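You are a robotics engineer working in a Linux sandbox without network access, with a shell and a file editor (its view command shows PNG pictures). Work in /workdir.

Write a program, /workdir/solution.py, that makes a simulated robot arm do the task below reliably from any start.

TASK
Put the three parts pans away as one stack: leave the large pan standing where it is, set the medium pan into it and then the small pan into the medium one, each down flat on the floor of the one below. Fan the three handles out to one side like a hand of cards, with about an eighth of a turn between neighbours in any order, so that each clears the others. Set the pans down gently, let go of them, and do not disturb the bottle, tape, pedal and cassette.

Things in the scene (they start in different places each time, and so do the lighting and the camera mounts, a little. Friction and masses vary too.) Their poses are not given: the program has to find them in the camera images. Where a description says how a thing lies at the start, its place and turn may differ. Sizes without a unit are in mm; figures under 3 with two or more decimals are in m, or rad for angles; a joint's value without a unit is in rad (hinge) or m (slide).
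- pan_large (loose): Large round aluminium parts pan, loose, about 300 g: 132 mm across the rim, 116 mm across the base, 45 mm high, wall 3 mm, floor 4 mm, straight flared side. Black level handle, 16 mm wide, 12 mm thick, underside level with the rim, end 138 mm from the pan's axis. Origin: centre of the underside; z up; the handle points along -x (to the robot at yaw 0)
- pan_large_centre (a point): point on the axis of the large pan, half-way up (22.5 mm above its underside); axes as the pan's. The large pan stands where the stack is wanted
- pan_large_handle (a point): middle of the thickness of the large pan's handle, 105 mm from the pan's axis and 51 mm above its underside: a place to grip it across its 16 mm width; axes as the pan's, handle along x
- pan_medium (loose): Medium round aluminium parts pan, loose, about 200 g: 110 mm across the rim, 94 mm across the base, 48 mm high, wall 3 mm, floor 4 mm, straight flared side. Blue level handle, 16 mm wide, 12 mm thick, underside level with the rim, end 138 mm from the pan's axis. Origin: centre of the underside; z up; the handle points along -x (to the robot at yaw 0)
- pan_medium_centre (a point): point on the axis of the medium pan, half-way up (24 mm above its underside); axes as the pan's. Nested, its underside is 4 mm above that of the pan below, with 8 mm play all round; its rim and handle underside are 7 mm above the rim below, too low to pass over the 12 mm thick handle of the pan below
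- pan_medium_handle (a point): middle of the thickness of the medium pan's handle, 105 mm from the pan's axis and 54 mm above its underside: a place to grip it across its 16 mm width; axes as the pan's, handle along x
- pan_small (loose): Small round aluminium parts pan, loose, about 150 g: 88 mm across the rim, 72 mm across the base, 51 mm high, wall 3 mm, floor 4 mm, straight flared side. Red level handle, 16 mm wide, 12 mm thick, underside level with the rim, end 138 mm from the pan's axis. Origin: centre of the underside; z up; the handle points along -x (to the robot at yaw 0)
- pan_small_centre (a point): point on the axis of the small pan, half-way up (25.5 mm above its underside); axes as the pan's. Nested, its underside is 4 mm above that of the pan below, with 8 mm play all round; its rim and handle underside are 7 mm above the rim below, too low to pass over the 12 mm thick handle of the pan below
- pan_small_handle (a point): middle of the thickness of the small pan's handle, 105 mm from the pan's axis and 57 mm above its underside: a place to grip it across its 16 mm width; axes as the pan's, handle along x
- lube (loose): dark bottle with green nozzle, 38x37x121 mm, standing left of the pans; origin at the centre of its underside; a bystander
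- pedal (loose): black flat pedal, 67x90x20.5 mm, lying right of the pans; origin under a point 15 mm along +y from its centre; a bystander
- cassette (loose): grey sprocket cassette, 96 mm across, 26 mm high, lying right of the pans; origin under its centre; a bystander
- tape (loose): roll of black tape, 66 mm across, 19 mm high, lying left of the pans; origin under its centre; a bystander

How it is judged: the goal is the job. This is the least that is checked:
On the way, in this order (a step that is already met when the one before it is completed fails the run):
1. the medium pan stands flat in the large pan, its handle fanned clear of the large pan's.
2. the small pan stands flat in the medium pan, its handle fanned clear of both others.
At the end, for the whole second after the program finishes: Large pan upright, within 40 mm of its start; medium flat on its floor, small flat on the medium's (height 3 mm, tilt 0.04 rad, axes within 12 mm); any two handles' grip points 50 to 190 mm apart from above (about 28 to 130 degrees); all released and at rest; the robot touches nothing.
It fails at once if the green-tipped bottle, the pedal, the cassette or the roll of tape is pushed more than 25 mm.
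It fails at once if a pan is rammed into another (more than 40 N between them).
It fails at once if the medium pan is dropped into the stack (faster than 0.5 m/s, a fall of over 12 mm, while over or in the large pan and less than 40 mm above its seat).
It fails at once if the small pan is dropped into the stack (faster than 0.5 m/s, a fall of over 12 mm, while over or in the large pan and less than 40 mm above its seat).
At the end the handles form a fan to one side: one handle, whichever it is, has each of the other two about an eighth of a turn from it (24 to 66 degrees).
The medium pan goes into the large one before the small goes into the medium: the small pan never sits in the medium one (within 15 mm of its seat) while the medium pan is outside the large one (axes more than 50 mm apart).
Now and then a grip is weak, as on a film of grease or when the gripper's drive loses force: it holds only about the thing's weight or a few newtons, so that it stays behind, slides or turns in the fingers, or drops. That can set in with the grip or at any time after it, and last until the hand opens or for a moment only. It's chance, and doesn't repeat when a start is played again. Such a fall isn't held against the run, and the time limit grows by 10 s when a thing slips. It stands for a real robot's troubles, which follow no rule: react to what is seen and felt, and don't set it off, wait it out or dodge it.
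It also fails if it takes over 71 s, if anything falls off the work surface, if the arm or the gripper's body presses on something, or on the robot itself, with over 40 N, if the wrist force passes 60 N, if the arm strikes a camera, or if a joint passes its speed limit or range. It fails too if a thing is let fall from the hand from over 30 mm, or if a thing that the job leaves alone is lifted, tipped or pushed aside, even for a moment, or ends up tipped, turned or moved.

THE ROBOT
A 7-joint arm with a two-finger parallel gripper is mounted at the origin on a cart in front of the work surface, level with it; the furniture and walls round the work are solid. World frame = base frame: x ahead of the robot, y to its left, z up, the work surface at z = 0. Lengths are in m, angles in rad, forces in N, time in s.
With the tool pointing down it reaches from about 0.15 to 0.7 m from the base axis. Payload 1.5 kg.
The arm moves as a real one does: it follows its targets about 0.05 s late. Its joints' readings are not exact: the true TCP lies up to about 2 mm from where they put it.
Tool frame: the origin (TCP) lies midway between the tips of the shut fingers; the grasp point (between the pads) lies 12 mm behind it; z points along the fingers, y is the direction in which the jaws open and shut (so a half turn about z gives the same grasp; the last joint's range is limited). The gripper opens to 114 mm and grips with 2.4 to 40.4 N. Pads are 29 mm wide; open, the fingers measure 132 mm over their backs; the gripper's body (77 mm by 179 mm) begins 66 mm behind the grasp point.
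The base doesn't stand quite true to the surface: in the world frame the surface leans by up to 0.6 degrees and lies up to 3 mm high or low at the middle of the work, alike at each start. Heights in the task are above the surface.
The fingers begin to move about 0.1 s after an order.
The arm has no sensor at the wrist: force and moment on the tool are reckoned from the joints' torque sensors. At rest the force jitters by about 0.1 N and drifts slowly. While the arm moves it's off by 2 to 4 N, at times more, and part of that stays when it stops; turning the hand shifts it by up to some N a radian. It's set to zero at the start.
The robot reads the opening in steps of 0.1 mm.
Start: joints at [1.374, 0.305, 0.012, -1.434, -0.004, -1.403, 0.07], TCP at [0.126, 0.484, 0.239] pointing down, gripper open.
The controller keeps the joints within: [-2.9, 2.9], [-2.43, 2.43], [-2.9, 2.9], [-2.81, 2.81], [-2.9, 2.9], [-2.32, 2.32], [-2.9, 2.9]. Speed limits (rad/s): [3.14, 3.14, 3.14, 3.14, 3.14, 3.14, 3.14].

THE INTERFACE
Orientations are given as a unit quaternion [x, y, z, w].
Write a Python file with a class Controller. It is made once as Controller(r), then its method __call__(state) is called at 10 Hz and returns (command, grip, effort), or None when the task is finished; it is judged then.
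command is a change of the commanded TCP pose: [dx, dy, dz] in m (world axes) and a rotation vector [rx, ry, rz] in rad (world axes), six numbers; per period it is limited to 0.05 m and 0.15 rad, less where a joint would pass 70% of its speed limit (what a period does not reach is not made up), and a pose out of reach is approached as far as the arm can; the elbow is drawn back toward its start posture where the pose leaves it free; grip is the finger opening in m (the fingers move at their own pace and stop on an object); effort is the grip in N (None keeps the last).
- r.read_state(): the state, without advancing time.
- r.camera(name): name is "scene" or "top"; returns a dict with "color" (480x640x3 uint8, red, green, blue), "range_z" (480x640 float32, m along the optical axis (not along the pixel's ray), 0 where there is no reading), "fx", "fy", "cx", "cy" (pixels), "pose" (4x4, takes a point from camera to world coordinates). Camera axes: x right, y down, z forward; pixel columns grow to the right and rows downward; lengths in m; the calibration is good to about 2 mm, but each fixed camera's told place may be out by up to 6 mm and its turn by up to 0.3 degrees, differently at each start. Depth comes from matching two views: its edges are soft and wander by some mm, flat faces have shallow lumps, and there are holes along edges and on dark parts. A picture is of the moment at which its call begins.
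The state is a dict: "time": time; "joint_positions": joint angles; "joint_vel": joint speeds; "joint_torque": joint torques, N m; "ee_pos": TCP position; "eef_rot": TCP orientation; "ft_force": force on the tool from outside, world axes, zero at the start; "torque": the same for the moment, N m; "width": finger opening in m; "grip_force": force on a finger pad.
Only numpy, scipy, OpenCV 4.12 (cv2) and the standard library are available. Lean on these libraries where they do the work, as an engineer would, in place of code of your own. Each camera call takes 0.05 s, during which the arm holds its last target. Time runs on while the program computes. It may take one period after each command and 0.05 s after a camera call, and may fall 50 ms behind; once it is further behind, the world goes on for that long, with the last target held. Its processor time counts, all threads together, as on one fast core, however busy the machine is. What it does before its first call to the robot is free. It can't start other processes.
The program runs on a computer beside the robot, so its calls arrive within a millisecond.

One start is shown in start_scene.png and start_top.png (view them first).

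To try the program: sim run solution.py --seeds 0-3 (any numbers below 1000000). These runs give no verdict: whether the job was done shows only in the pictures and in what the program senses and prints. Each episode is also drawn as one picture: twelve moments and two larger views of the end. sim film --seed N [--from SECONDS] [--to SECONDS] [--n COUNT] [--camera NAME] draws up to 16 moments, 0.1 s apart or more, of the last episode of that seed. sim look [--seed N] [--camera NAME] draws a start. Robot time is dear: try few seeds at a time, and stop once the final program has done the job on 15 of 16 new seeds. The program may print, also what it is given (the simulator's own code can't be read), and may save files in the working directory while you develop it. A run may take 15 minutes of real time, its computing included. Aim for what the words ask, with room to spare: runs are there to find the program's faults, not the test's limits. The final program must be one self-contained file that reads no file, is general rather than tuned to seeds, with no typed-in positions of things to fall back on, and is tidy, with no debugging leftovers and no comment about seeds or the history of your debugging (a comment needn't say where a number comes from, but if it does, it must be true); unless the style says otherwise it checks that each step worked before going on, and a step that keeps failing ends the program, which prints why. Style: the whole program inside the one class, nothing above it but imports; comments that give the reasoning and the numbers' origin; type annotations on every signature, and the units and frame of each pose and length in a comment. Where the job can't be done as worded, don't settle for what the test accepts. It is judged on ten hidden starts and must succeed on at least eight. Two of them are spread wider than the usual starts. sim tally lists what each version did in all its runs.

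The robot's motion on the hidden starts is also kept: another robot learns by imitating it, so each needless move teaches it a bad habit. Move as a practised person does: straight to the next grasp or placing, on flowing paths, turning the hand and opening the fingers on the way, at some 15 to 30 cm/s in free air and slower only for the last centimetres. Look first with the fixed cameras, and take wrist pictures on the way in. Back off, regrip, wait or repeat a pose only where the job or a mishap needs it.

View /workdir/start_scene.png

View /workdir/start_top.png

```bash
cd /workdir; ls -la; sim --help; sim run --help; sim look --help; sim film --help; python3 -c "import numpy,scipy,cv2;print(numpy.__version__,scipy.__version__,cv2.__version__)"; nproc
```

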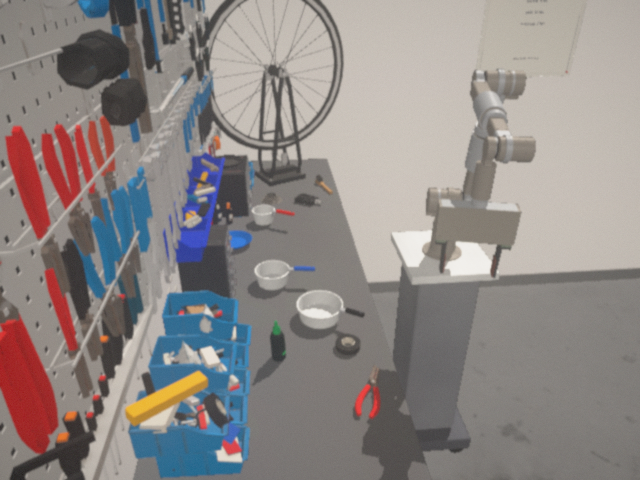

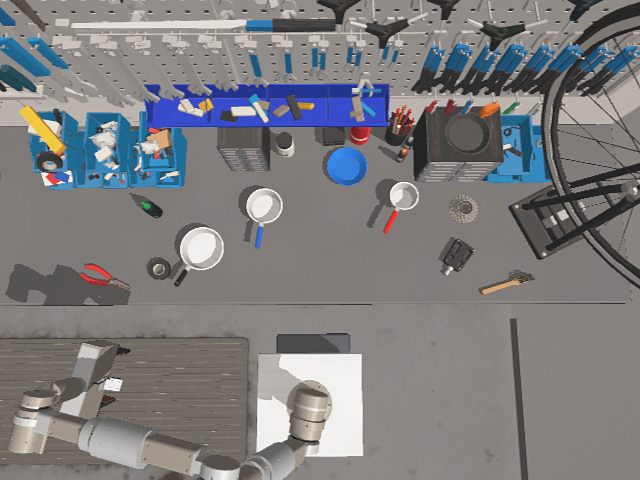

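```text
total 912
drwxr-xr-x  3 agent agent   4096 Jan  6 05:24 .
drwxr-xr-x 23 root  root    4096 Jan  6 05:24 ..
drwxr-xr-x  2 agent agent   4096 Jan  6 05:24 pics
-rw-r--r--  1 agent agent 458373 Jan  1  1970 start_scene.png
-rw-r--r--  1 agent agent 460292 Jan  1  1970 start_top.png
usage: sim [-h] {run,look,film,tally} ...

positional arguments:
  {run,look,film,tally}

options:
  -h, --help            show this help message and exit
usage: sim run [-h] [--seeds SEEDS] [--film] program

positional arguments:
  program

options:
  -h, --help     show this help message and exit
  --seeds SEEDS
  --film
usage: sim look [-h] [--seed SEED] [--camera CAMERA]

options:
  -h, --help       show this help message and exit
  --seed SEED
  --camera CAMERA
usage: sim film [-h] [--seed SEED] [--from START] [--to STOP] [--n N]
                [--camera CAMERA]

options:
  -h, --help       show this help message and exit
  --seed SEED
  --from START
  --to STOP
  --n N
  --camera CAMERA
2.3.5 1.16.1 4.12.0
4
```

```bash
cd /workdir; mkdir -p dev; cat > dev/cap.py <<'E'
import numpy as np, pickle, time, os
class Controller:
    def __init__(s,r):
        s.r=r
        d={'state':r.read_state()}
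        for n in ('top','scene'):
            d[n]=[r.camera(n) for _ in range(3)]
        k=len([f for f in os.listdir('/workdir/dev') if f.startswith('cap_')])
        pickle.dump(d,open('/workdir/dev/cap_%d_%d.pkl'%(k,os.getpid()),'wb'))
        print(k,d['state'])
        for n in ('top','scene'):
            print({a:b for a,b in d[n][0].items() if a not in('color','range_z')})
    def __call__(s,st): return None
E
sim run dev/cap.py --seeds 0-7; ls dev pics
```

```text
seed 0: ran (1.6 s)
  peaks (forces smoothed over 0.04 s; joint_speed as a share of its limit): {'wrist_N': 0.57, 'joint_speed': 0.02}
  printed:
    0 {'time': 0.0, 'joint_positions': array([ 1.37318533e+00,  3.09376929e-01,  1.45885491e-02, -1.43868197e+00,
            7.50221413e-04, -1.40202508e+00,  6.85745121e-02]), 'joint_vel': array([-0.00894703,  0.00238703, -0.00075505,  0.00091717, -0.02286894,
            0.00886405, -0.01036982]), 'joint_torque': array([  0.02498352, -15.41154004,  -0.50654569,   8.2668525 ,
            -0.36159709,  -0.25738413,   0.02567437]), 'ee_pos': array([0.12347157, 0.48307631, 0.23428877]), 'eef_rot': array([ 0.79047382,  0.61247574, -0.00488165,  0.00088029]), 'ft_force': array([0., 0., 0.]), 'torque': array([-0.00402182, -0.00260146, -0.00604945]), 'grip_force': 0.0, 'width': 0.11424}
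    {'fx': 439.2550485826964, 'fy': 439.2550485826964, 'cx': 319.8806366263517, 'cy': 239.57681235072513, 'pose': array([[ 2.61876499e-03, -9.88293841e-01,  1.52539913e-01,
             2.84555666e-01],
           [-9.99996200e-01, -2.71957235e-03, -4.52219795e-04,
            -2.35173667e-02],
           [ 8.61769368e-04, -1.52538149e-01, -9.88297208e-01,
             1.36340335e+00],
           [ 0.00000000e+00,  0.00000000e+00,  0.00000000e+00,
             1.00000000e+00]])}
    {'fx': 486.02959164431775, 'fy': 486.02959164431775, 'cx': 312.2931746037622, 'cy': 239.02762907720344, 'pose': array([[-0.99373105,  0.07474109, -0.08314061,  0.59334667],
           [ 0.10868147,  0.47149205, -0.87514775,  1.46956494],
           [-0.02620936, -0.87869734, -0.47665926,  0.88640048],
           [ 0.        ,  0.        ,  0.        ,  1.        ]])}
seed 1: ran (1.6 s)
  peaks (forces smoothed over 0.04 s; joint_speed as a share of its limit): {'wrist_N': 0.57, 'joint_speed': 0.02}
  printed:
    1 {'time': 0.0, 'joint_positions': array([ 1.37318833e+00,  3.09379671e-01,  1.45843770e-02, -1.43868495e+00,
            7.51066527e-04, -1.40201716e+00,  6.85685988e-02]), 'joint_vel': array([-0.00876984,  0.00283701,  0.00155664,  0.00196537, -0.02271685,
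            0.00794433, -0.01002269]), 'joint_torque': array([  0.02798126, -15.38923398,  -0.49582235,   8.29340538,
            -0.34172713,  -0.24881704,   0.02532512]), 'ee_pos': array([0.12347196, 0.48307746, 0.23428638]), 'eef_rot': array([ 0.79047237,  0.61247762, -0.0048807 ,  0.0008797 ]), 'ft_force': array([0., 0., 0.]), 'torque': array([ 0.00596966, -0.0136583 ,  0.00404095]), 'grip_force': 0.0, 'width': 0.11424}
    {'fx': 439.2550485826964, 'fy': 439.2550485826964, 'cx': 319.8806366263517, 'cy': 239.57681235072513, 'pose': array([[-0.01920689, -0.99156433,  0.12818454,  0.28436357],
           [-0.99981123,  0.01867209, -0.00537265, -0.03420241],
           [ 0.00293385, -0.12826353, -0.99173578,  1.35890491],
           [ 0.        ,  0.        ,  0.        ,  1.        ]])}
    {'fx': 486.02959164431775, 'fy': 486.02959164431775, 'cx': 312.2931746037622, 'cy': 239.02762907720344, 'pose': array([[-0.99692972,  0.04600512, -0.06336139,  0.60949847],
           [ 0.07771245,  0.48225101, -0.87257936,  1.48794639],
           [-0.00958702, -0.87482426, -0.48434554,  0.88920635],
           [ 0.        ,  0.        ,  0.        ,  1.        ]])}
seed 2: ran (1.6 s)
  peaks (forces smoothed over 0.04 s; joint_speed as a share of its limit): {'wrist_N': 0.57, 'joint_speed': 0.02}
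  printed:
    3 {'time': 0.0, 'joint_positions': array([ 1.37319235e+00,  3.09379773e-01,  1.45863011e-02, -1.43868225e+00,
            7.47811644e-04, -1.40201476e+00,  6.85705926e-02]), 'joint_vel': array([-6.98005498e-03,  3.32045135e-03,  9.74545869e-04,  3.38307940e-05,
           -2.28664246e-02,  7.32608630e-03, -1.03972323e-02]), 'joint_torque': array([ 2.45811080e-02, -1.54097084e+01, -5.29160536e-01,  8.26660919e+00,
           -3.55486103e-01, -2.55870250e-01,  1.54682951e-03]), 'ee_pos': array([0.12347051, 0.48307989, 0.23428736]), 'eef_rot': array([ 0.79047103,  0.61247938, -0.00487796,  0.00087903]), 'ft_force': array([0., 0., 0.]), 'torque': array([ 0.00150344,  0.00784353, -0.00427188]), 'grip_force': 0.0, 'width': 0.11424}
    {'fx': 439.2550485826964, 'fy': 439.2550485826964, 'cx': 319.8806366263517, 'cy': 239.57681235072513, 'pose': array([[-0.02912929, -0.98846931,  0.14859311,  0.27043227],
           [-0.9995401 ,  0.03005835,  0.00401003, -0.04176262],
           [-0.00843025, -0.14840796, -0.98889029,  1.38766702],
           [ 0.        ,  0.        ,  0.        ,  1.        ]])}
    {'fx': 486.02959164431775, 'fy': 486.02959164431775, 'cx': 312.2931746037622, 'cy': 239.02762907720344, 'pose': array([[-0.99677993,  0.04070286, -0.0690872 ,  0.58862124],
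           [ 0.08015885,  0.48345935, -0.87168894,  1.46925436],
           [-0.00207938, -0.87442   , -0.48516527,  0.89495916],
           [ 0.        ,  0.        ,  0.        ,  1.        ]])}
seed 3: ran (1.6 s)
  peaks (forces smoothed over 0.04 s; joint_speed as a share of its limit): {'wrist_N': 0.57, 'joint_speed': 0.02}
  printed:
    2 {'time': 0.0, 'joint_positions': array([ 1.37318945e+00,  3.09379235e-01,  1.45833130e-02, -1.43868259e+00,
            7.55093020e-04, -1.40201874e+00,  6.85715360e-02]), 'joint_vel': array([-7.61252338e-03,  3.55958634e-03,  9.30894231e-06,  3.15942762e-04,
           -2.34534486e-02,  6.28737568e-03, -1.05552417e-02]), 'joint_torque': array([  0.04722758, -15.40018295,  -0.51751478,   8.24623811,
            -0.35606602,  -0.24292325,   0.02998049]), 'ee_pos': array([0.12347071, 0.48307801, 0.23428735]), 'eef_rot': array([ 0.79047344,  0.61247623, -0.00488146,  0.00087795]), 'ft_force': array([0., 0., 0.]), 'torque': array([-0.00397307, -0.00552328, -0.00844606]), 'grip_force': 0.0, 'width': 0.11424}
    {'fx': 439.2550485826964, 'fy': 439.2550485826964, 'cx': 319.8806366263517, 'cy': 239.57681235072513, 'pose': array([[-0.01238211, -0.99069998,  0.13549992,  0.28571805],
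           [-0.99990758,  0.01302852,  0.00388484, -0.04218252],
           [-0.00561407, -0.1354393 , -0.99076974,  1.38269108],
           [ 0.        ,  0.        ,  0.        ,  1.        ]])}
    {'fx': 486.02959164431775, 'fy': 486.02959164431775, 'cx': 312.2931746037622, 'cy': 239.02762907720344, 'pose': array([[-0.99694941,  0.02728814, -0.0731247 ,  0.59814386],
           [ 0.07726784,  0.4773984 , -0.87528307,  1.48092517],
           [ 0.01102476, -0.87826313, -0.47805055,  0.89930487],
           [ 0.        ,  0.        ,  0.        ,  1.        ]])}
seed 4: ran (1.6 s)
  peaks (forces smoothed over 0.04 s; joint_speed as a share of its limit): {'wrist_N': 0.57, 'joint_speed': 0.02}
  printed:
    6 {'time': 0.0, 'joint_positions': array([ 1.37318903e+00,  3.09379797e-01,  1.45854563e-02, -1.43868019e+00,
            7.51690592e-04, -1.40201894e+00,  6.85650438e-02]), 'joint_vel': array([-0.00808569,  0.00235078, -0.00030784,  0.00120293, -0.02298874,
            0.0067819 , -0.01055838]), 'joint_torque': array([ 3.25860284e-02, -1.54277608e+01, -5.25666145e-01,  8.27069987e+00,
           -3.66213328e-01, -2.26504763e-01, -3.85681303e-03]), 'ee_pos': array([0.12347119, 0.483079  , 0.234288  ]), 'eef_rot': array([ 0.79047079,  0.61247967, -0.00487995,  0.00087839]), 'ft_force': array([0., 0., 0.]), 'torque': array([ 0.01568785, -0.01126767,  0.01684695]), 'grip_force': 0.0, 'width': 0.11424}
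    {'fx': 439.2550485826964, 'fy': 439.2550485826964, 'cx': 319.8806366263517, 'cy': 239.57681235072513, 'pose': array([[-0.0327059 , -0.98747096,  0.15437429,  0.28657759],
           [-0.99946138,  0.03189627, -0.00771918, -0.03599148],
           [ 0.0026985 , -0.15454361, -0.98798228,  1.35551597],
           [ 0.        ,  0.        ,  0.        ,  1.        ]])}
    {'fx': 486.02959164431775, 'fy': 486.02959164431775, 'cx': 312.2931746037622, 'cy': 239.02762907720344, 'pose': array([[-9.97079228e-01,  3.67555325e-02, -6.69480664e-02,
             6.04550928e-01],
           [ 7.63733779e-02,  4.83819869e-01, -8.71828791e-01,
             1.49172059e+00],
           [ 3.46273296e-04, -8.74395428e-01, -4.85213886e-01,
             9.10831619e-01],
           [ 0.00000000e+00,  0.00000000e+00,  0.00000000e+00,
             1.00000000e+00]])}
seed 5: ran (1.6 s)
  peaks (forces smoothed over 0.04 s; joint_speed as a share of its limit): {'wrist_N': 0.57, 'joint_speed': 0.02}
  printed:
    4 {'time': 0.0, 'joint_positions': array([ 1.37318968e+00,  3.09376624e-01,  1.45846784e-02, -1.43868716e+00,
            7.52258910e-04, -1.40202270e+00,  6.85641377e-02]), 'joint_vel': array([-0.00832967,  0.00181479,  0.00061688,  0.00089828, -0.02291937,
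            0.00549643, -0.01126089]), 'joint_torque': array([  0.04188983, -15.43317859,  -0.50522228,   8.23597076,
            -0.37023851,  -0.26140993,   0.03477714]), 'ee_pos': array([0.1234703 , 0.48307507, 0.23428706]), 'eef_rot': array([ 0.79047055,  0.61247996, -0.00488287,  0.0008808 ]), 'ft_force': array([0., 0., 0.]), 'torque': array([-0.0013258 ,  0.00354876,  0.00568869]), 'grip_force': 0.0, 'width': 0.11424}
    {'fx': 439.2550485826964, 'fy': 439.2550485826964, 'cx': 319.8806366263517, 'cy': 239.57681235072513, 'pose': array([[-1.97222309e-02, -9.86920346e-01,  1.59997702e-01,
             2.60785716e-01],
           [-9.99805470e-01,  1.95059422e-02, -2.92243662e-03,
            -3.58439628e-02],
           [-2.36693774e-04, -1.60024215e-01, -9.87113061e-01,
             1.38534322e+00],
           [ 0.00000000e+00,  0.00000000e+00,  0.00000000e+00,
             1.00000000e+00]])}
    {'fx': 486.02959164431775, 'fy': 486.02959164431775, 'cx': 312.2931746037622, 'cy': 239.02762907720344, 'pose': array([[-0.99703892,  0.05109288, -0.05747087,  0.6002402 ],
           [ 0.07461576,  0.46204057, -0.88371432,  1.4972231 ],
           [-0.01859764, -0.88538581, -0.46448477,  0.88775033],
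           [ 0.        ,  0.        ,  0.        ,  1.        ]])}
seed 6: ran (1.6 s)
  peaks (forces smoothed over 0.04 s; joint_speed as a share of its limit): {'wrist_N': 0.57, 'joint_speed': 0.02}
  printed:
    5 {'time': 0.0, 'joint_positions': array([ 1.37318507e+00,  3.09376133e-01,  1.45845703e-02, -1.43868388e+00,
            7.46817414e-04, -1.40201528e+00,  6.85693140e-02]), 'joint_vel': array([-0.00765549,  0.00225593, -0.00013823,  0.00129255, -0.02320684,
            0.00670787, -0.01044364]), 'joint_torque': array([ 5.15026582e-02, -1.53903899e+01, -5.05593744e-01,  8.27085400e+00,
           -3.80094995e-01, -2.44436456e-01,  9.75145457e-03]), 'ee_pos': array([0.12347494, 0.48307775, 0.23428866]), 'eef_rot': array([ 0.79047332,  0.61247643, -0.00487689,  0.00087909]), 'ft_force': array([0., 0., 0.]), 'torque': array([0.00690177, 0.00251163, 0.00320109]), 'grip_force': 0.0, 'width': 0.11424}
    {'fx': 439.2550485826964, 'fy': 439.2550485826964, 'cx': 319.8806366263517, 'cy': 239.57681235072513, 'pose': array([[ 0.02373393, -0.98911262,  0.14523403,  0.26855933],
           [-0.99971492, -0.02310358,  0.00602561, -0.05456875],
           [-0.00260458, -0.14533563, -0.98937898,  1.38627304],
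           [ 0.        ,  0.        ,  0.        ,  1.        ]])}
    {'fx': 486.02959164431775, 'fy': 486.02959164431775, 'cx': 312.2931746037622, 'cy': 239.02762907720344, 'pose': array([[-0.99523543,  0.06882214, -0.06906479,  0.61089361],
           [ 0.09351489,  0.47331084, -0.8759177 ,  1.49740615],
           [-0.02759342, -0.87820292, -0.47749161,  0.9119086 ],
           [ 0.        ,  0.        ,  0.        ,  1.        ]])}
seed 7: ran (1.6 s)
  peaks (forces smoothed over 0.04 s; joint_speed as a share of its limit): {'wrist_N': 0.57, 'joint_speed': 0.02}
  printed:
    7 {'time': 0.0, 'joint_positions': array([ 1.37318616e+00,  3.09379899e-01,  1.45839329e-02, -1.43868830e+00,
            7.51714709e-04, -1.40202173e+00,  6.85691567e-02]), 'joint_vel': array([-0.00768052,  0.0029952 ,  0.00124275,  0.00022276, -0.02300695,
            0.00749864, -0.01101212]), 'joint_torque': array([  0.07075336, -15.42517557,  -0.54269218,   8.29149592,
            -0.3678534 ,  -0.28136543,   0.02731382]), 'ee_pos': array([0.12347249, 0.48307445, 0.23428505]), 'eef_rot': array([ 0.79047335,  0.61247633, -0.00488392,  0.00088222]), 'ft_force': array([0., 0., 0.]), 'torque': array([-0.00842481,  0.00564197,  0.01528445]), 'grip_force': 0.0, 'width': 0.11424}
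    {'fx': 439.2550485826964, 'fy': 439.2550485826964, 'cx': 319.8806366263517, 'cy': 239.57681235072513, 'pose': array([[-0.01584675, -0.99065836,  0.1354433 ,  0.28570659],
           [-0.9995862 ,  0.01244385, -0.02593403, -0.02527274],
           [ 0.02400633, -0.13579822, -0.99044563,  1.35564652],
           [ 0.        ,  0.        ,  0.        ,  1.        ]])}
    {'fx': 486.02959164431775, 'fy': 486.02959164431775, 'cx': 312.2931746037622, 'cy': 239.02762907720344, 'pose': array([[-0.99705479,  0.04970087, -0.05840867,  0.57943809],
           [ 0.07479866,  0.46198153, -0.88372973,  1.47623716],
           [-0.01693841, -0.88549584, -0.46433846,  0.88326427],
           [ 0.        ,  0.        ,  0.        ,  1.        ]])}
8 run
dev:
cap.py
cap_0_865.pkl
cap_1_868.pkl
cap_2_870.pkl
cap_3_871.pkl
cap_4_915.pkl
cap_5_918.pkl
cap_6_912.pkl
cap_7_921.pkl

pics:
```

```bash
cd /workdir; cat > dev/common.py <<'E'
import numpy as np, pickle, glob, cv2
def load():
    return [pickle.load(open(f,'rb')) for f in sorted(glob.glob('/workdir/dev/cap_*.pkl'),key=lambda f:int(f.split('_')[1]))]
def cloud(c,z=None):
    v,u=np.mgrid[:480,:640]; z=c['range_z'] if z is None else z
    p=np.stack([(u-c['cx'])/c['fx']*z,(v-c['cy'])/c['fy']*z,z],-1)
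    return p@c['pose'][:3,:3].T+c['pose'][:3,3]
E
cat > dev/v.py <<'E'
from common import *
D=load()
ims=[cv2.resize(d['top'][0]['color'][110:320,110:530,::-1],None,fx=2,fy=2,interpolation=cv2.INTER_CUBIC) for d in D]
cv2.imwrite('/workdir/pics/tops.png',np.vstack([np.hstack(ims[i:i+2]) for i in range(0,8,2)]))
d=D[0];o=[]
for n,sl,f in(('top',np.s_[130:310,130:490],4),('scene',np.s_[190:370,100:460],4)):
    c=d[n][0];P=cloud(c)
    h=cv2.applyColorMap(np.clip((P[...,2]+.01)/.09*255,0,255).astype('u1'),cv2.COLORMAP_TURBO);h[c['range_z']==0]=0
    cv2.imwrite('/workdir/pics/d_%s.png'%n,np.vstack([cv2.resize(x[sl],None,fx=f,fy=f,interpolation=0) for x in(c['color'][...,::-1],h)]))
E
cd dev; python3 v.py
```

View /workdir/pics/tops.png

View /workdir/pics/d_top.png

View /workdir/pics/d_scene.png

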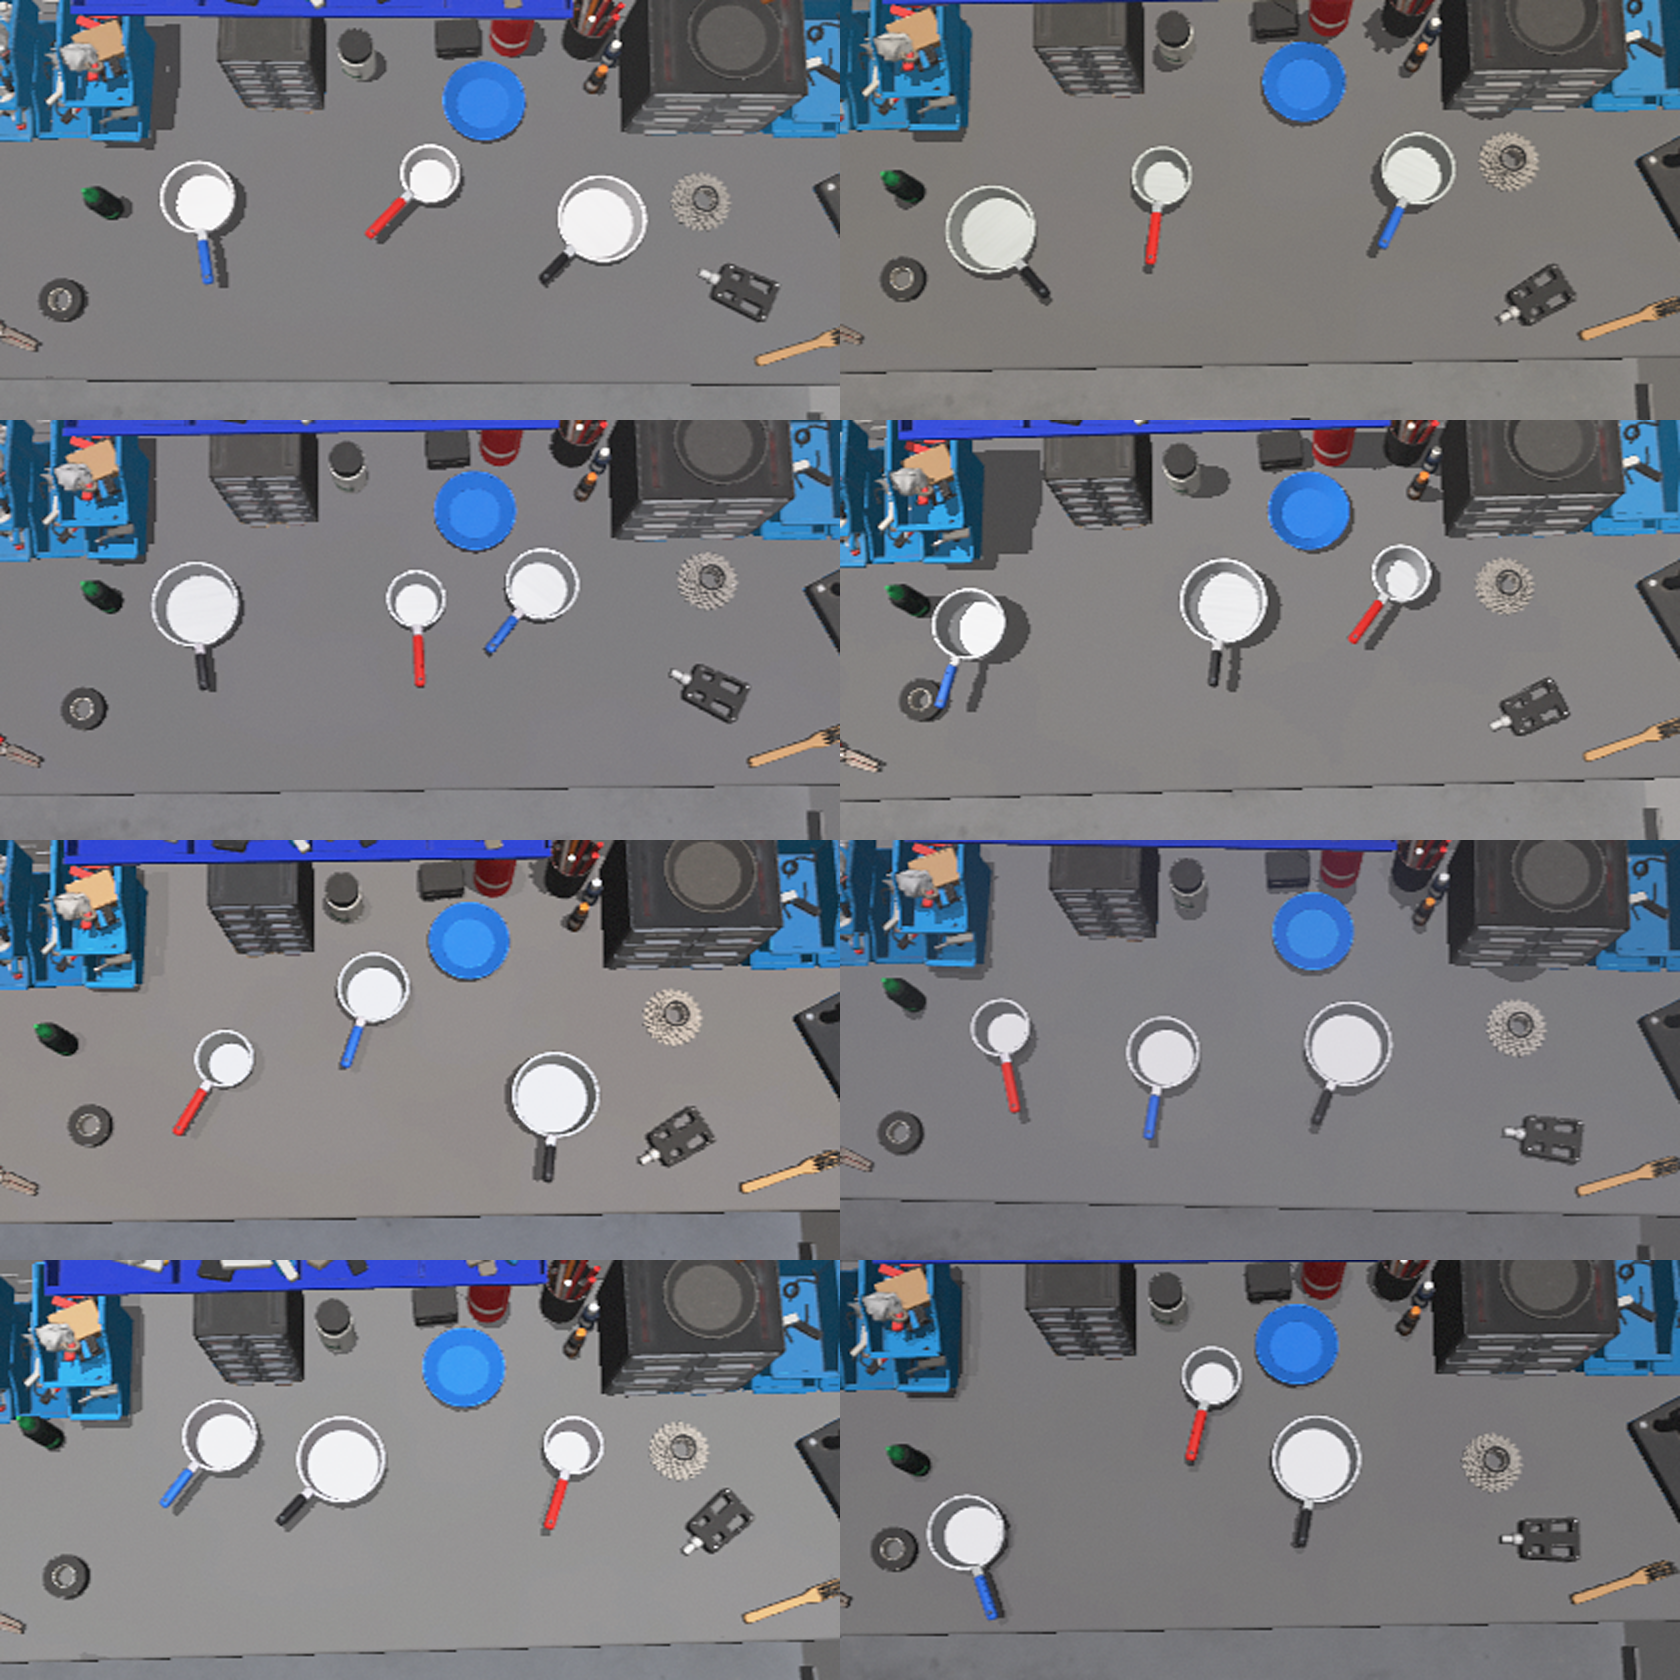

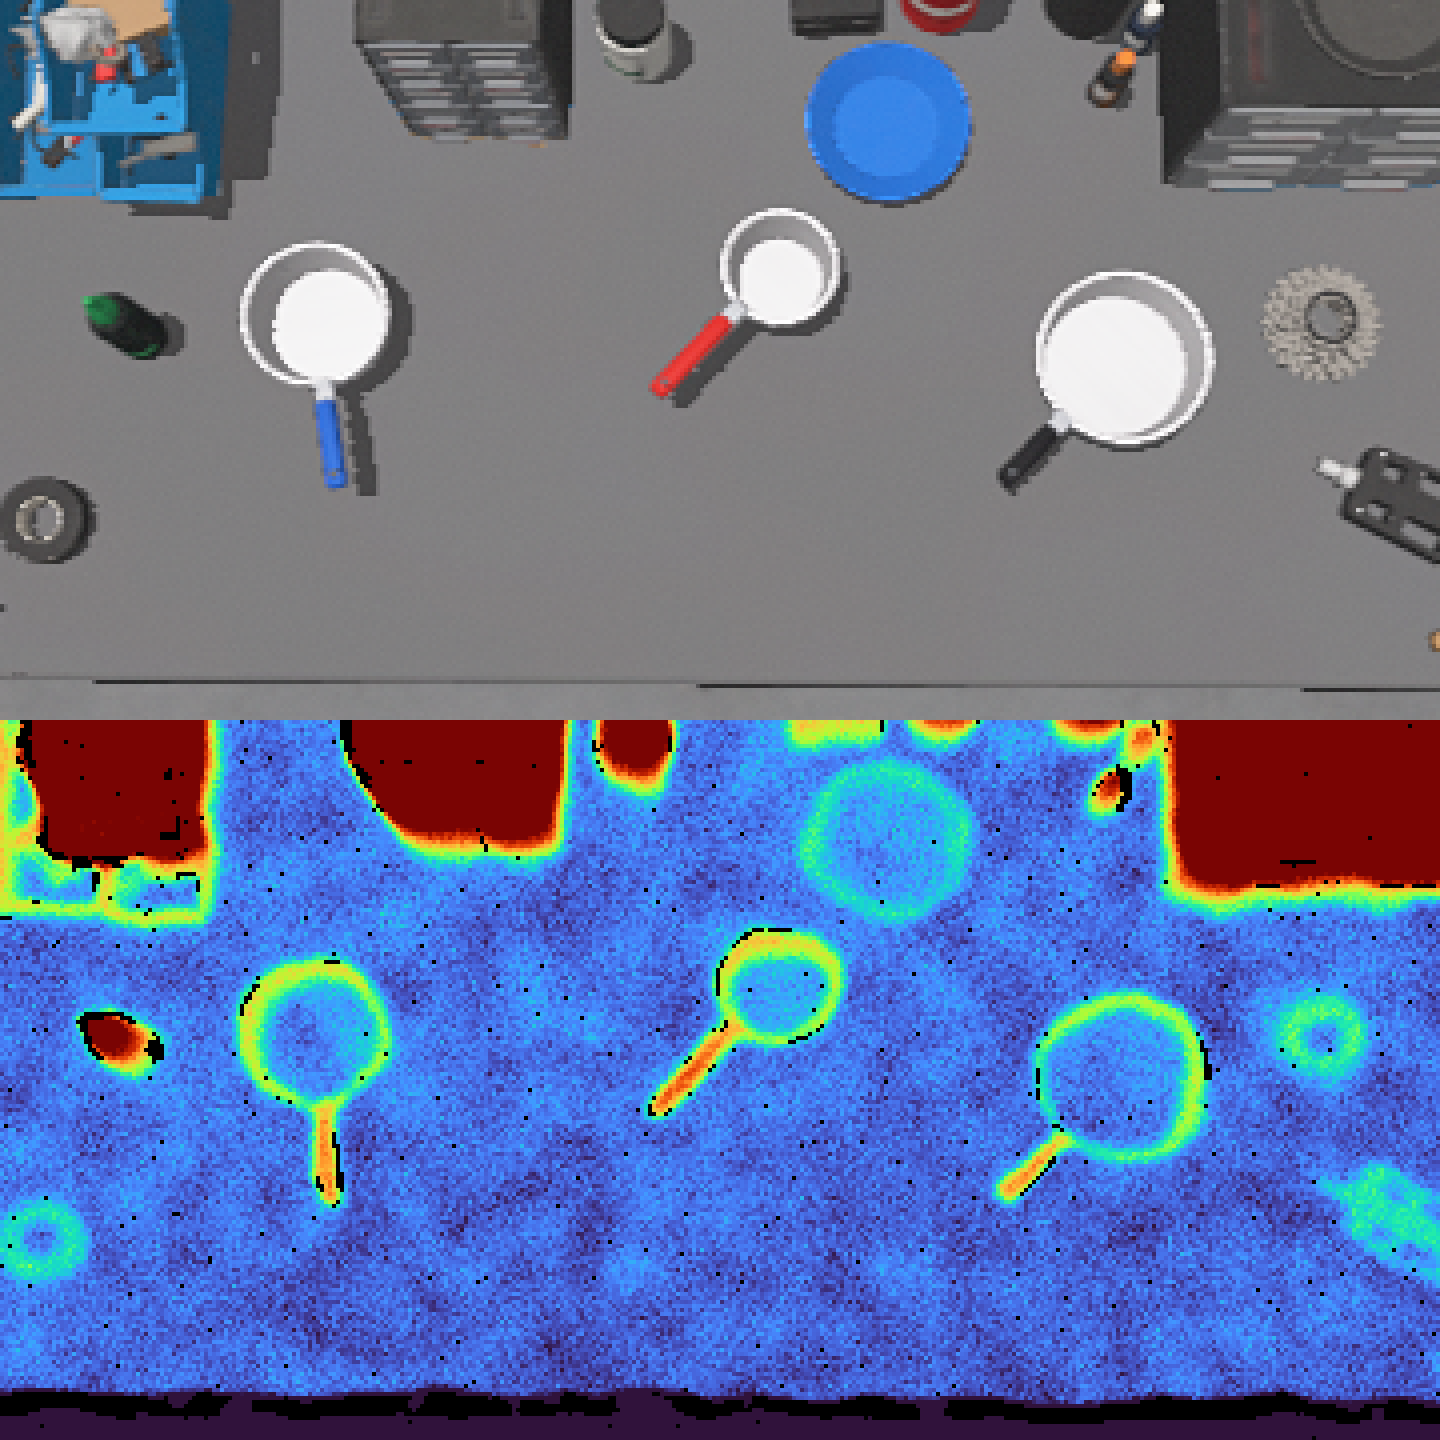

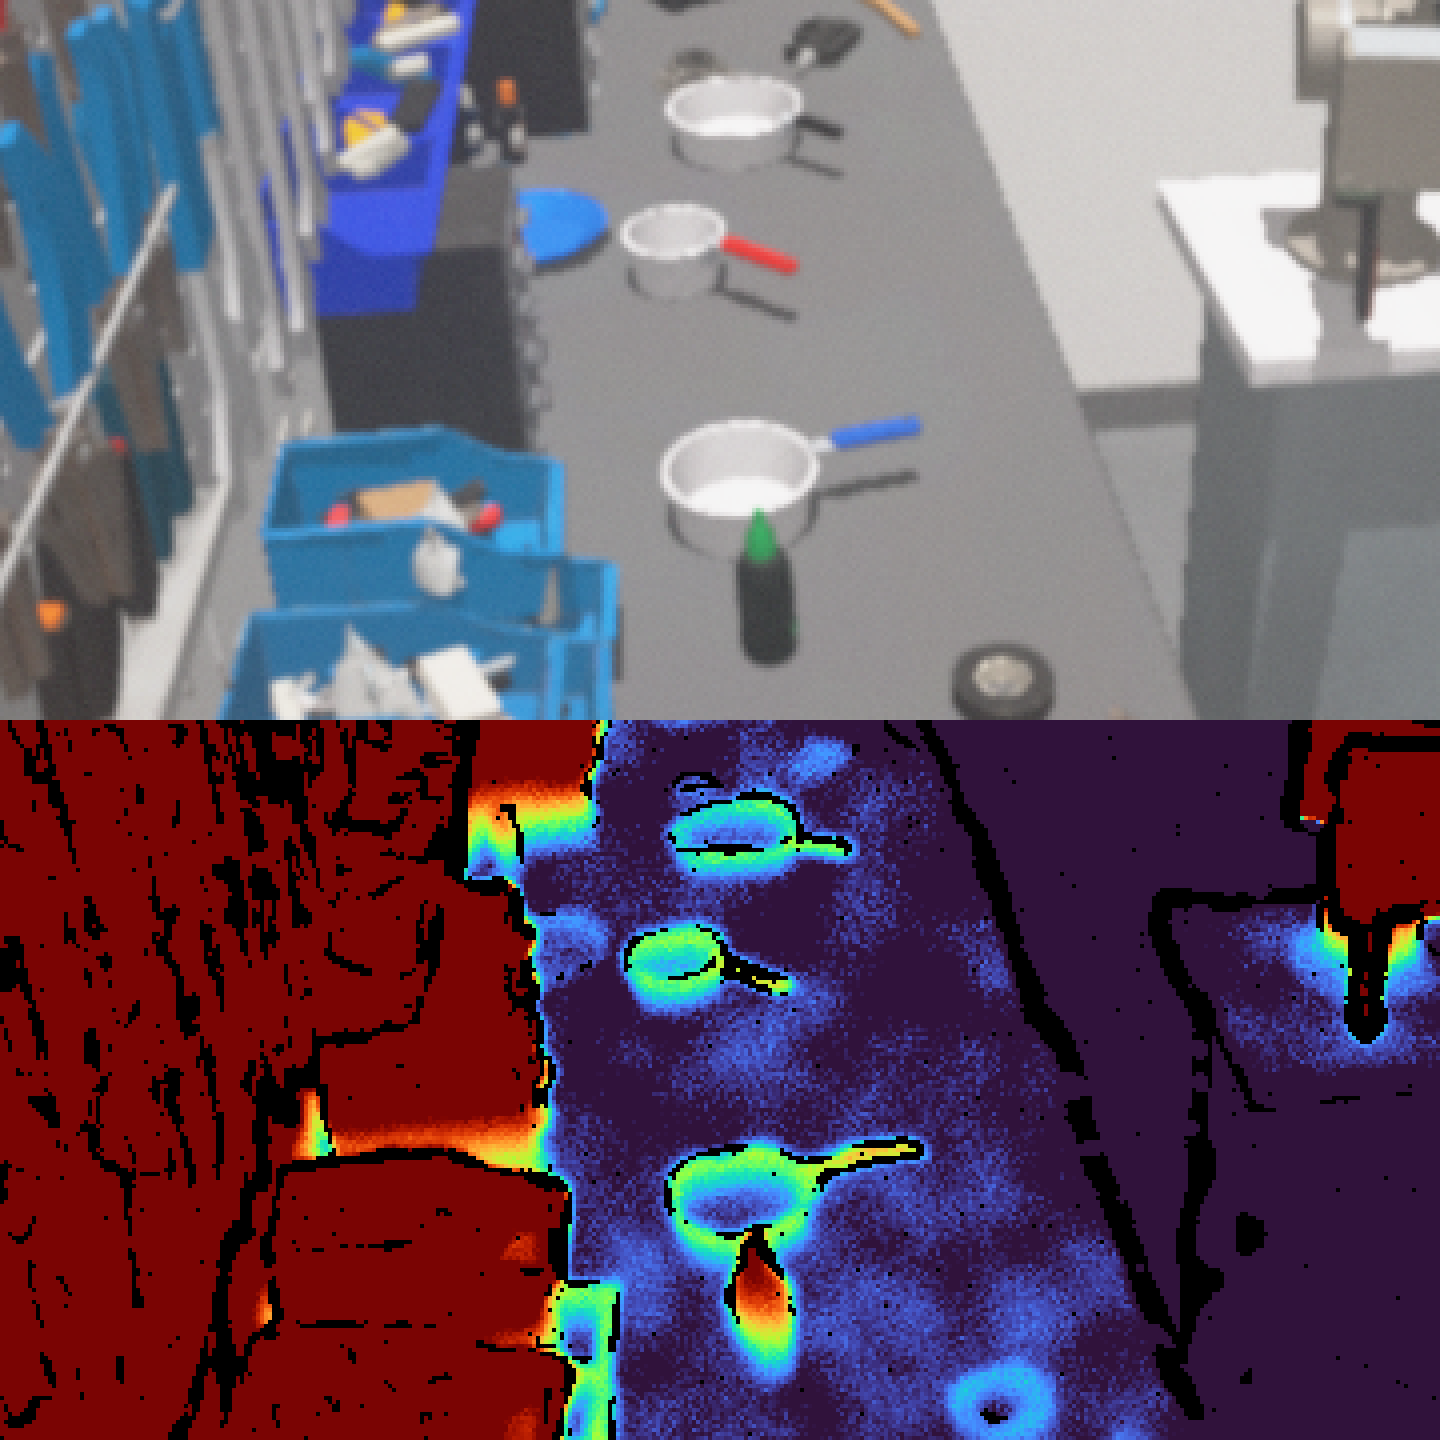

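```bash
cd /workdir/dev; cat > p1.py <<'E'
from common import *
import time
from scipy.optimize import minimize
from scipy.ndimage import map_coordinates
D=load()
RIM=[.0645,.0535,.0425];H=[.045,.048,.051]
def plane(P):
    p=P[::3,::3].reshape(-1,3);p=p[(abs(p[:,2])<.025)&(p[:,0]>.2)&(np.hypot(p[:,0],p[:,1])<.8)]
    A=np.c_[p[:,:2],np.ones(len(p))];m=np.ones(len(p),bool)
    for t in(.012,.008,.007,.007):
        c=np.linalg.lstsq(A[m],p[m,2],rcond=None)[0];m=abs(A@c-p[:,2])<t
    return c
def proj(c,p):
    q=(p-c['pose'][:3,3])@c['pose'][:3,:3]
    return np.stack([q[...,0]/q[...,2]*c['fx']+c['cx'],q[...,1]/q[...,2]*c['fy']+c['cy']],-1)
def ridge(c):
    g=c['color'].min(2).astype('f4')
    return cv2.morphologyEx(g,cv2.MORPH_TOPHAT,cv2.getStructuringElement(cv2.MORPH_ELLIPSE,(5,5)))
if __name__=='__main__':
  for d in D:
    c=d['top'][0];pl=plane(cloud(c));s=d['scene'][0];ps=plane(cloud(s))
    print('plane',np.round([pl[0],pl[1],pl@[.45,0,1]],4),np.round([ps[0],ps[1],ps@[.45,0,1]],4))
    R=ridge(c);Rs=ridge(s)
    for r,h in zip(RIM,H):
        X,Y=np.meshgrid(np.arange(.1,.85,.002),np.arange(-.7,.7,.002),indexing='ij')
        uv=proj(c,np.stack([X,Y,pl[0]*X+pl[1]*Y+pl[2]+h],-1)).astype('f4')
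        o=cv2.remap(np.minimum(R,40),uv[...,0],uv[...,1],1)
        a,b=np.mgrid[-40:41,-40:41]*.002;rr=np.hypot(a,b)
        k=np.exp(-((rr-r)/.002)**2);k/=k.sum();k2=np.exp(-((rr-r-.008)/.002)**2);k-=k2/k2.sum()
        sc=cv2.filter2D(o,-1,k.astype('f4'));i=np.unravel_index(sc.argmax(),sc.shape);best=sc[i]
        sc[np.hypot(X-X[i],Y-Y[i])<.05]=0
        t=np.linspace(0,2*np.pi,90,endpoint=False)
        def f(x,c,R,pl,r=r):
            r=x[2]/1e3
            p=np.c_[x[0]/1e3+r*np.cos(t),x[1]/1e3+r*np.sin(t)];p=np.c_[p,p@pl[:2]+pl[2]+h]
            return -map_coordinates(R,proj(c,p).T[::-1],order=1).mean()
        x0=np.array([X[i],Y[i],r])*1e3
        res=[minimize(f,x0,args=(cc,ridge(cc),pl),method='Nelder-Mead',options=dict(initial_simplex=x0+np.r_[np.zeros((1,3)),np.eye(3)*2])) for cc in d['top'][:2]]
        g=[(f(x0+[a,b,0],s,Rs,ps),a,b) for a in range(-24,25,3) for b in range(-36,37,4)];_,a,b=min(g);x1=x0+[a,b,0]
        rs=minimize(f,x1,args=(s,Rs,ps),method='Nelder-Mead',options=dict(initial_simplex=x1+np.r_[np.zeros((1,3)),np.eye(3)*2]))
        print('  ',round(best,1),round(sc.max(),1),res[0].x.round(1),(res[1].x-res[0].x).round(1),round(res[0].fun),'scene',(rs.x-res[0].x).round(1),round(rs.fun))
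E
python3 p1.py
```

```text
plane [0.0095 0.001  0.0013] [ 0.0058  0.004  -0.0092]
   26.0 10.5 [ 552.8 -300.6   65.2] [-0. -0.  0.] -68 scene [-12.   -8.9  -1.6] -14
   24.5 11.4 [584.3 318.4  53.8] [0. 0. 0.] -72 scene [-13.4  -4.5   0.2] -21
   26.7 15.2 [621.5 -37.5  43.1] [-0. -0.  0.] -72 scene [-12.1  -6.   -1.3] -19
plane [ 0.0093  0.0049 -0.0111] [ 0.0077  0.0055 -0.0152]
   25.4 10.4 [511.1 370.   65.5] [-0. -0.  0.] -68 scene [  6.4 -14.8  -0.1] -29
   24.9 10.5 [ 593.2 -286.6   54.5] [0. 0. 0.] -67 scene [  8.1 -15.5  -0.7] -28
   27.0 18.7 [588.2 107.7  43.2] [0. 0. 0.] -68 scene [  7.  -15.7  -0.3] -35
plane [ 0.0085 -0.003   0.0019] [ 0.0137 -0.0015 -0.0019]
   25.6 10.5 [592.7 313.2  65.1] [-0. -0.  0.] -73 scene [4.  2.2 0.3] -36
   27.3 10.5 [ 616.  -227.    54.2] [ 0.  0. -0.] -78 scene [ 4.7 -1.5 -0.7] -37
   28.0 18.9 [594.5 -31.1  43. ] [-0.  0. -0.] -79 scene [ 4.5  0.5 -0.3] -38
plane [0.0099 0.0036 0.0026] [ 0.0126  0.007  -0.017 ]
   28.9 10.8 [598.7  18.9  65. ] [ 0. -0. -0.] -81 scene [-5.1 -0.5  0.2] -15
   22.9 11.7 [574.1 416.4  54. ] [ 0. -0.  0.] -80 scene [-6.   2.4  0.2] -20
   29.5 14.9 [ 632.9 -259.8   43.3] [ 0. -0. -0.] -81 scene [-3.  -1.6 -2.4] -12
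plane [ 0.0097  0.0016 -0.0042] [0.0076 0.001  0.0003]
   28.1 10.9 [ 483.6 -249.    65.3] [-0. -0. -0.] -79 scene [ 9.5 -7.   0.2] -33
   25.9 10.7 [660.4  31.6  54. ] [-0.  0.  0.] -75 scene [ 7.8 -1.7  0.2] -43
   23.7 18.8 [549.8 264.8  43. ] [0. 0. 0.] -72 scene [ 5.8 -2.2  0.2] -49
plane [ 0.0105 -0.0013 -0.0043] [ 0.0172  0.0031 -0.0011]
   28.6 10.2 [ 558.2 -181.    65.4] [-0.  0. -0.] -74 scene [ 6.1  2.  -0.5] -22
   27.5 10.6 [537.5 107.8  54.4] [0. 0. 0.] -67 scene [ 5.9  1.5 -0.6] -29
   23.6 17.6 [570.2 362.9  43.4] [-0.  0.  0.] -64 scene [ 6.2  2.4 -0.7] -34
plane [ 0.009   0.0004 -0.0082] [0.0096 0.002  0.0016]
   27.7 10.6 [591.1  73.2  65.2] [ 0.  0. -0.] -79 scene [5.1 0.4 0. ] -28
   25.4 10.8 [634.  258.8  54.1] [ 0. -0. -0.] -71 scene [ 3.9  0.  -0.1] -31
   25.9 19.5 [ 600.2 -284.1   43.3] [ 0. -0. -0.] -76 scene [ 9.  -1.5 -0.6] -26
plane [ 0.0131  0.0018 -0.0001] [ 0.0034  0.0038 -0.0051]
   30.9 10.0 [ 558.3 -145.9   65.2] [0. 0. 0.] -89 scene [-8.  -0.   0.4] -33
   26.1 10.4 [451.5 380.   54.3] [-0. -0.  0.] -75 scene [-5.4  3.9  0.1] -36
   26.3 16.9 [688.1  12.5  43.2] [ 0. -0. -0.] -72 scene [-7.5  1.6 -0.6] -47
```

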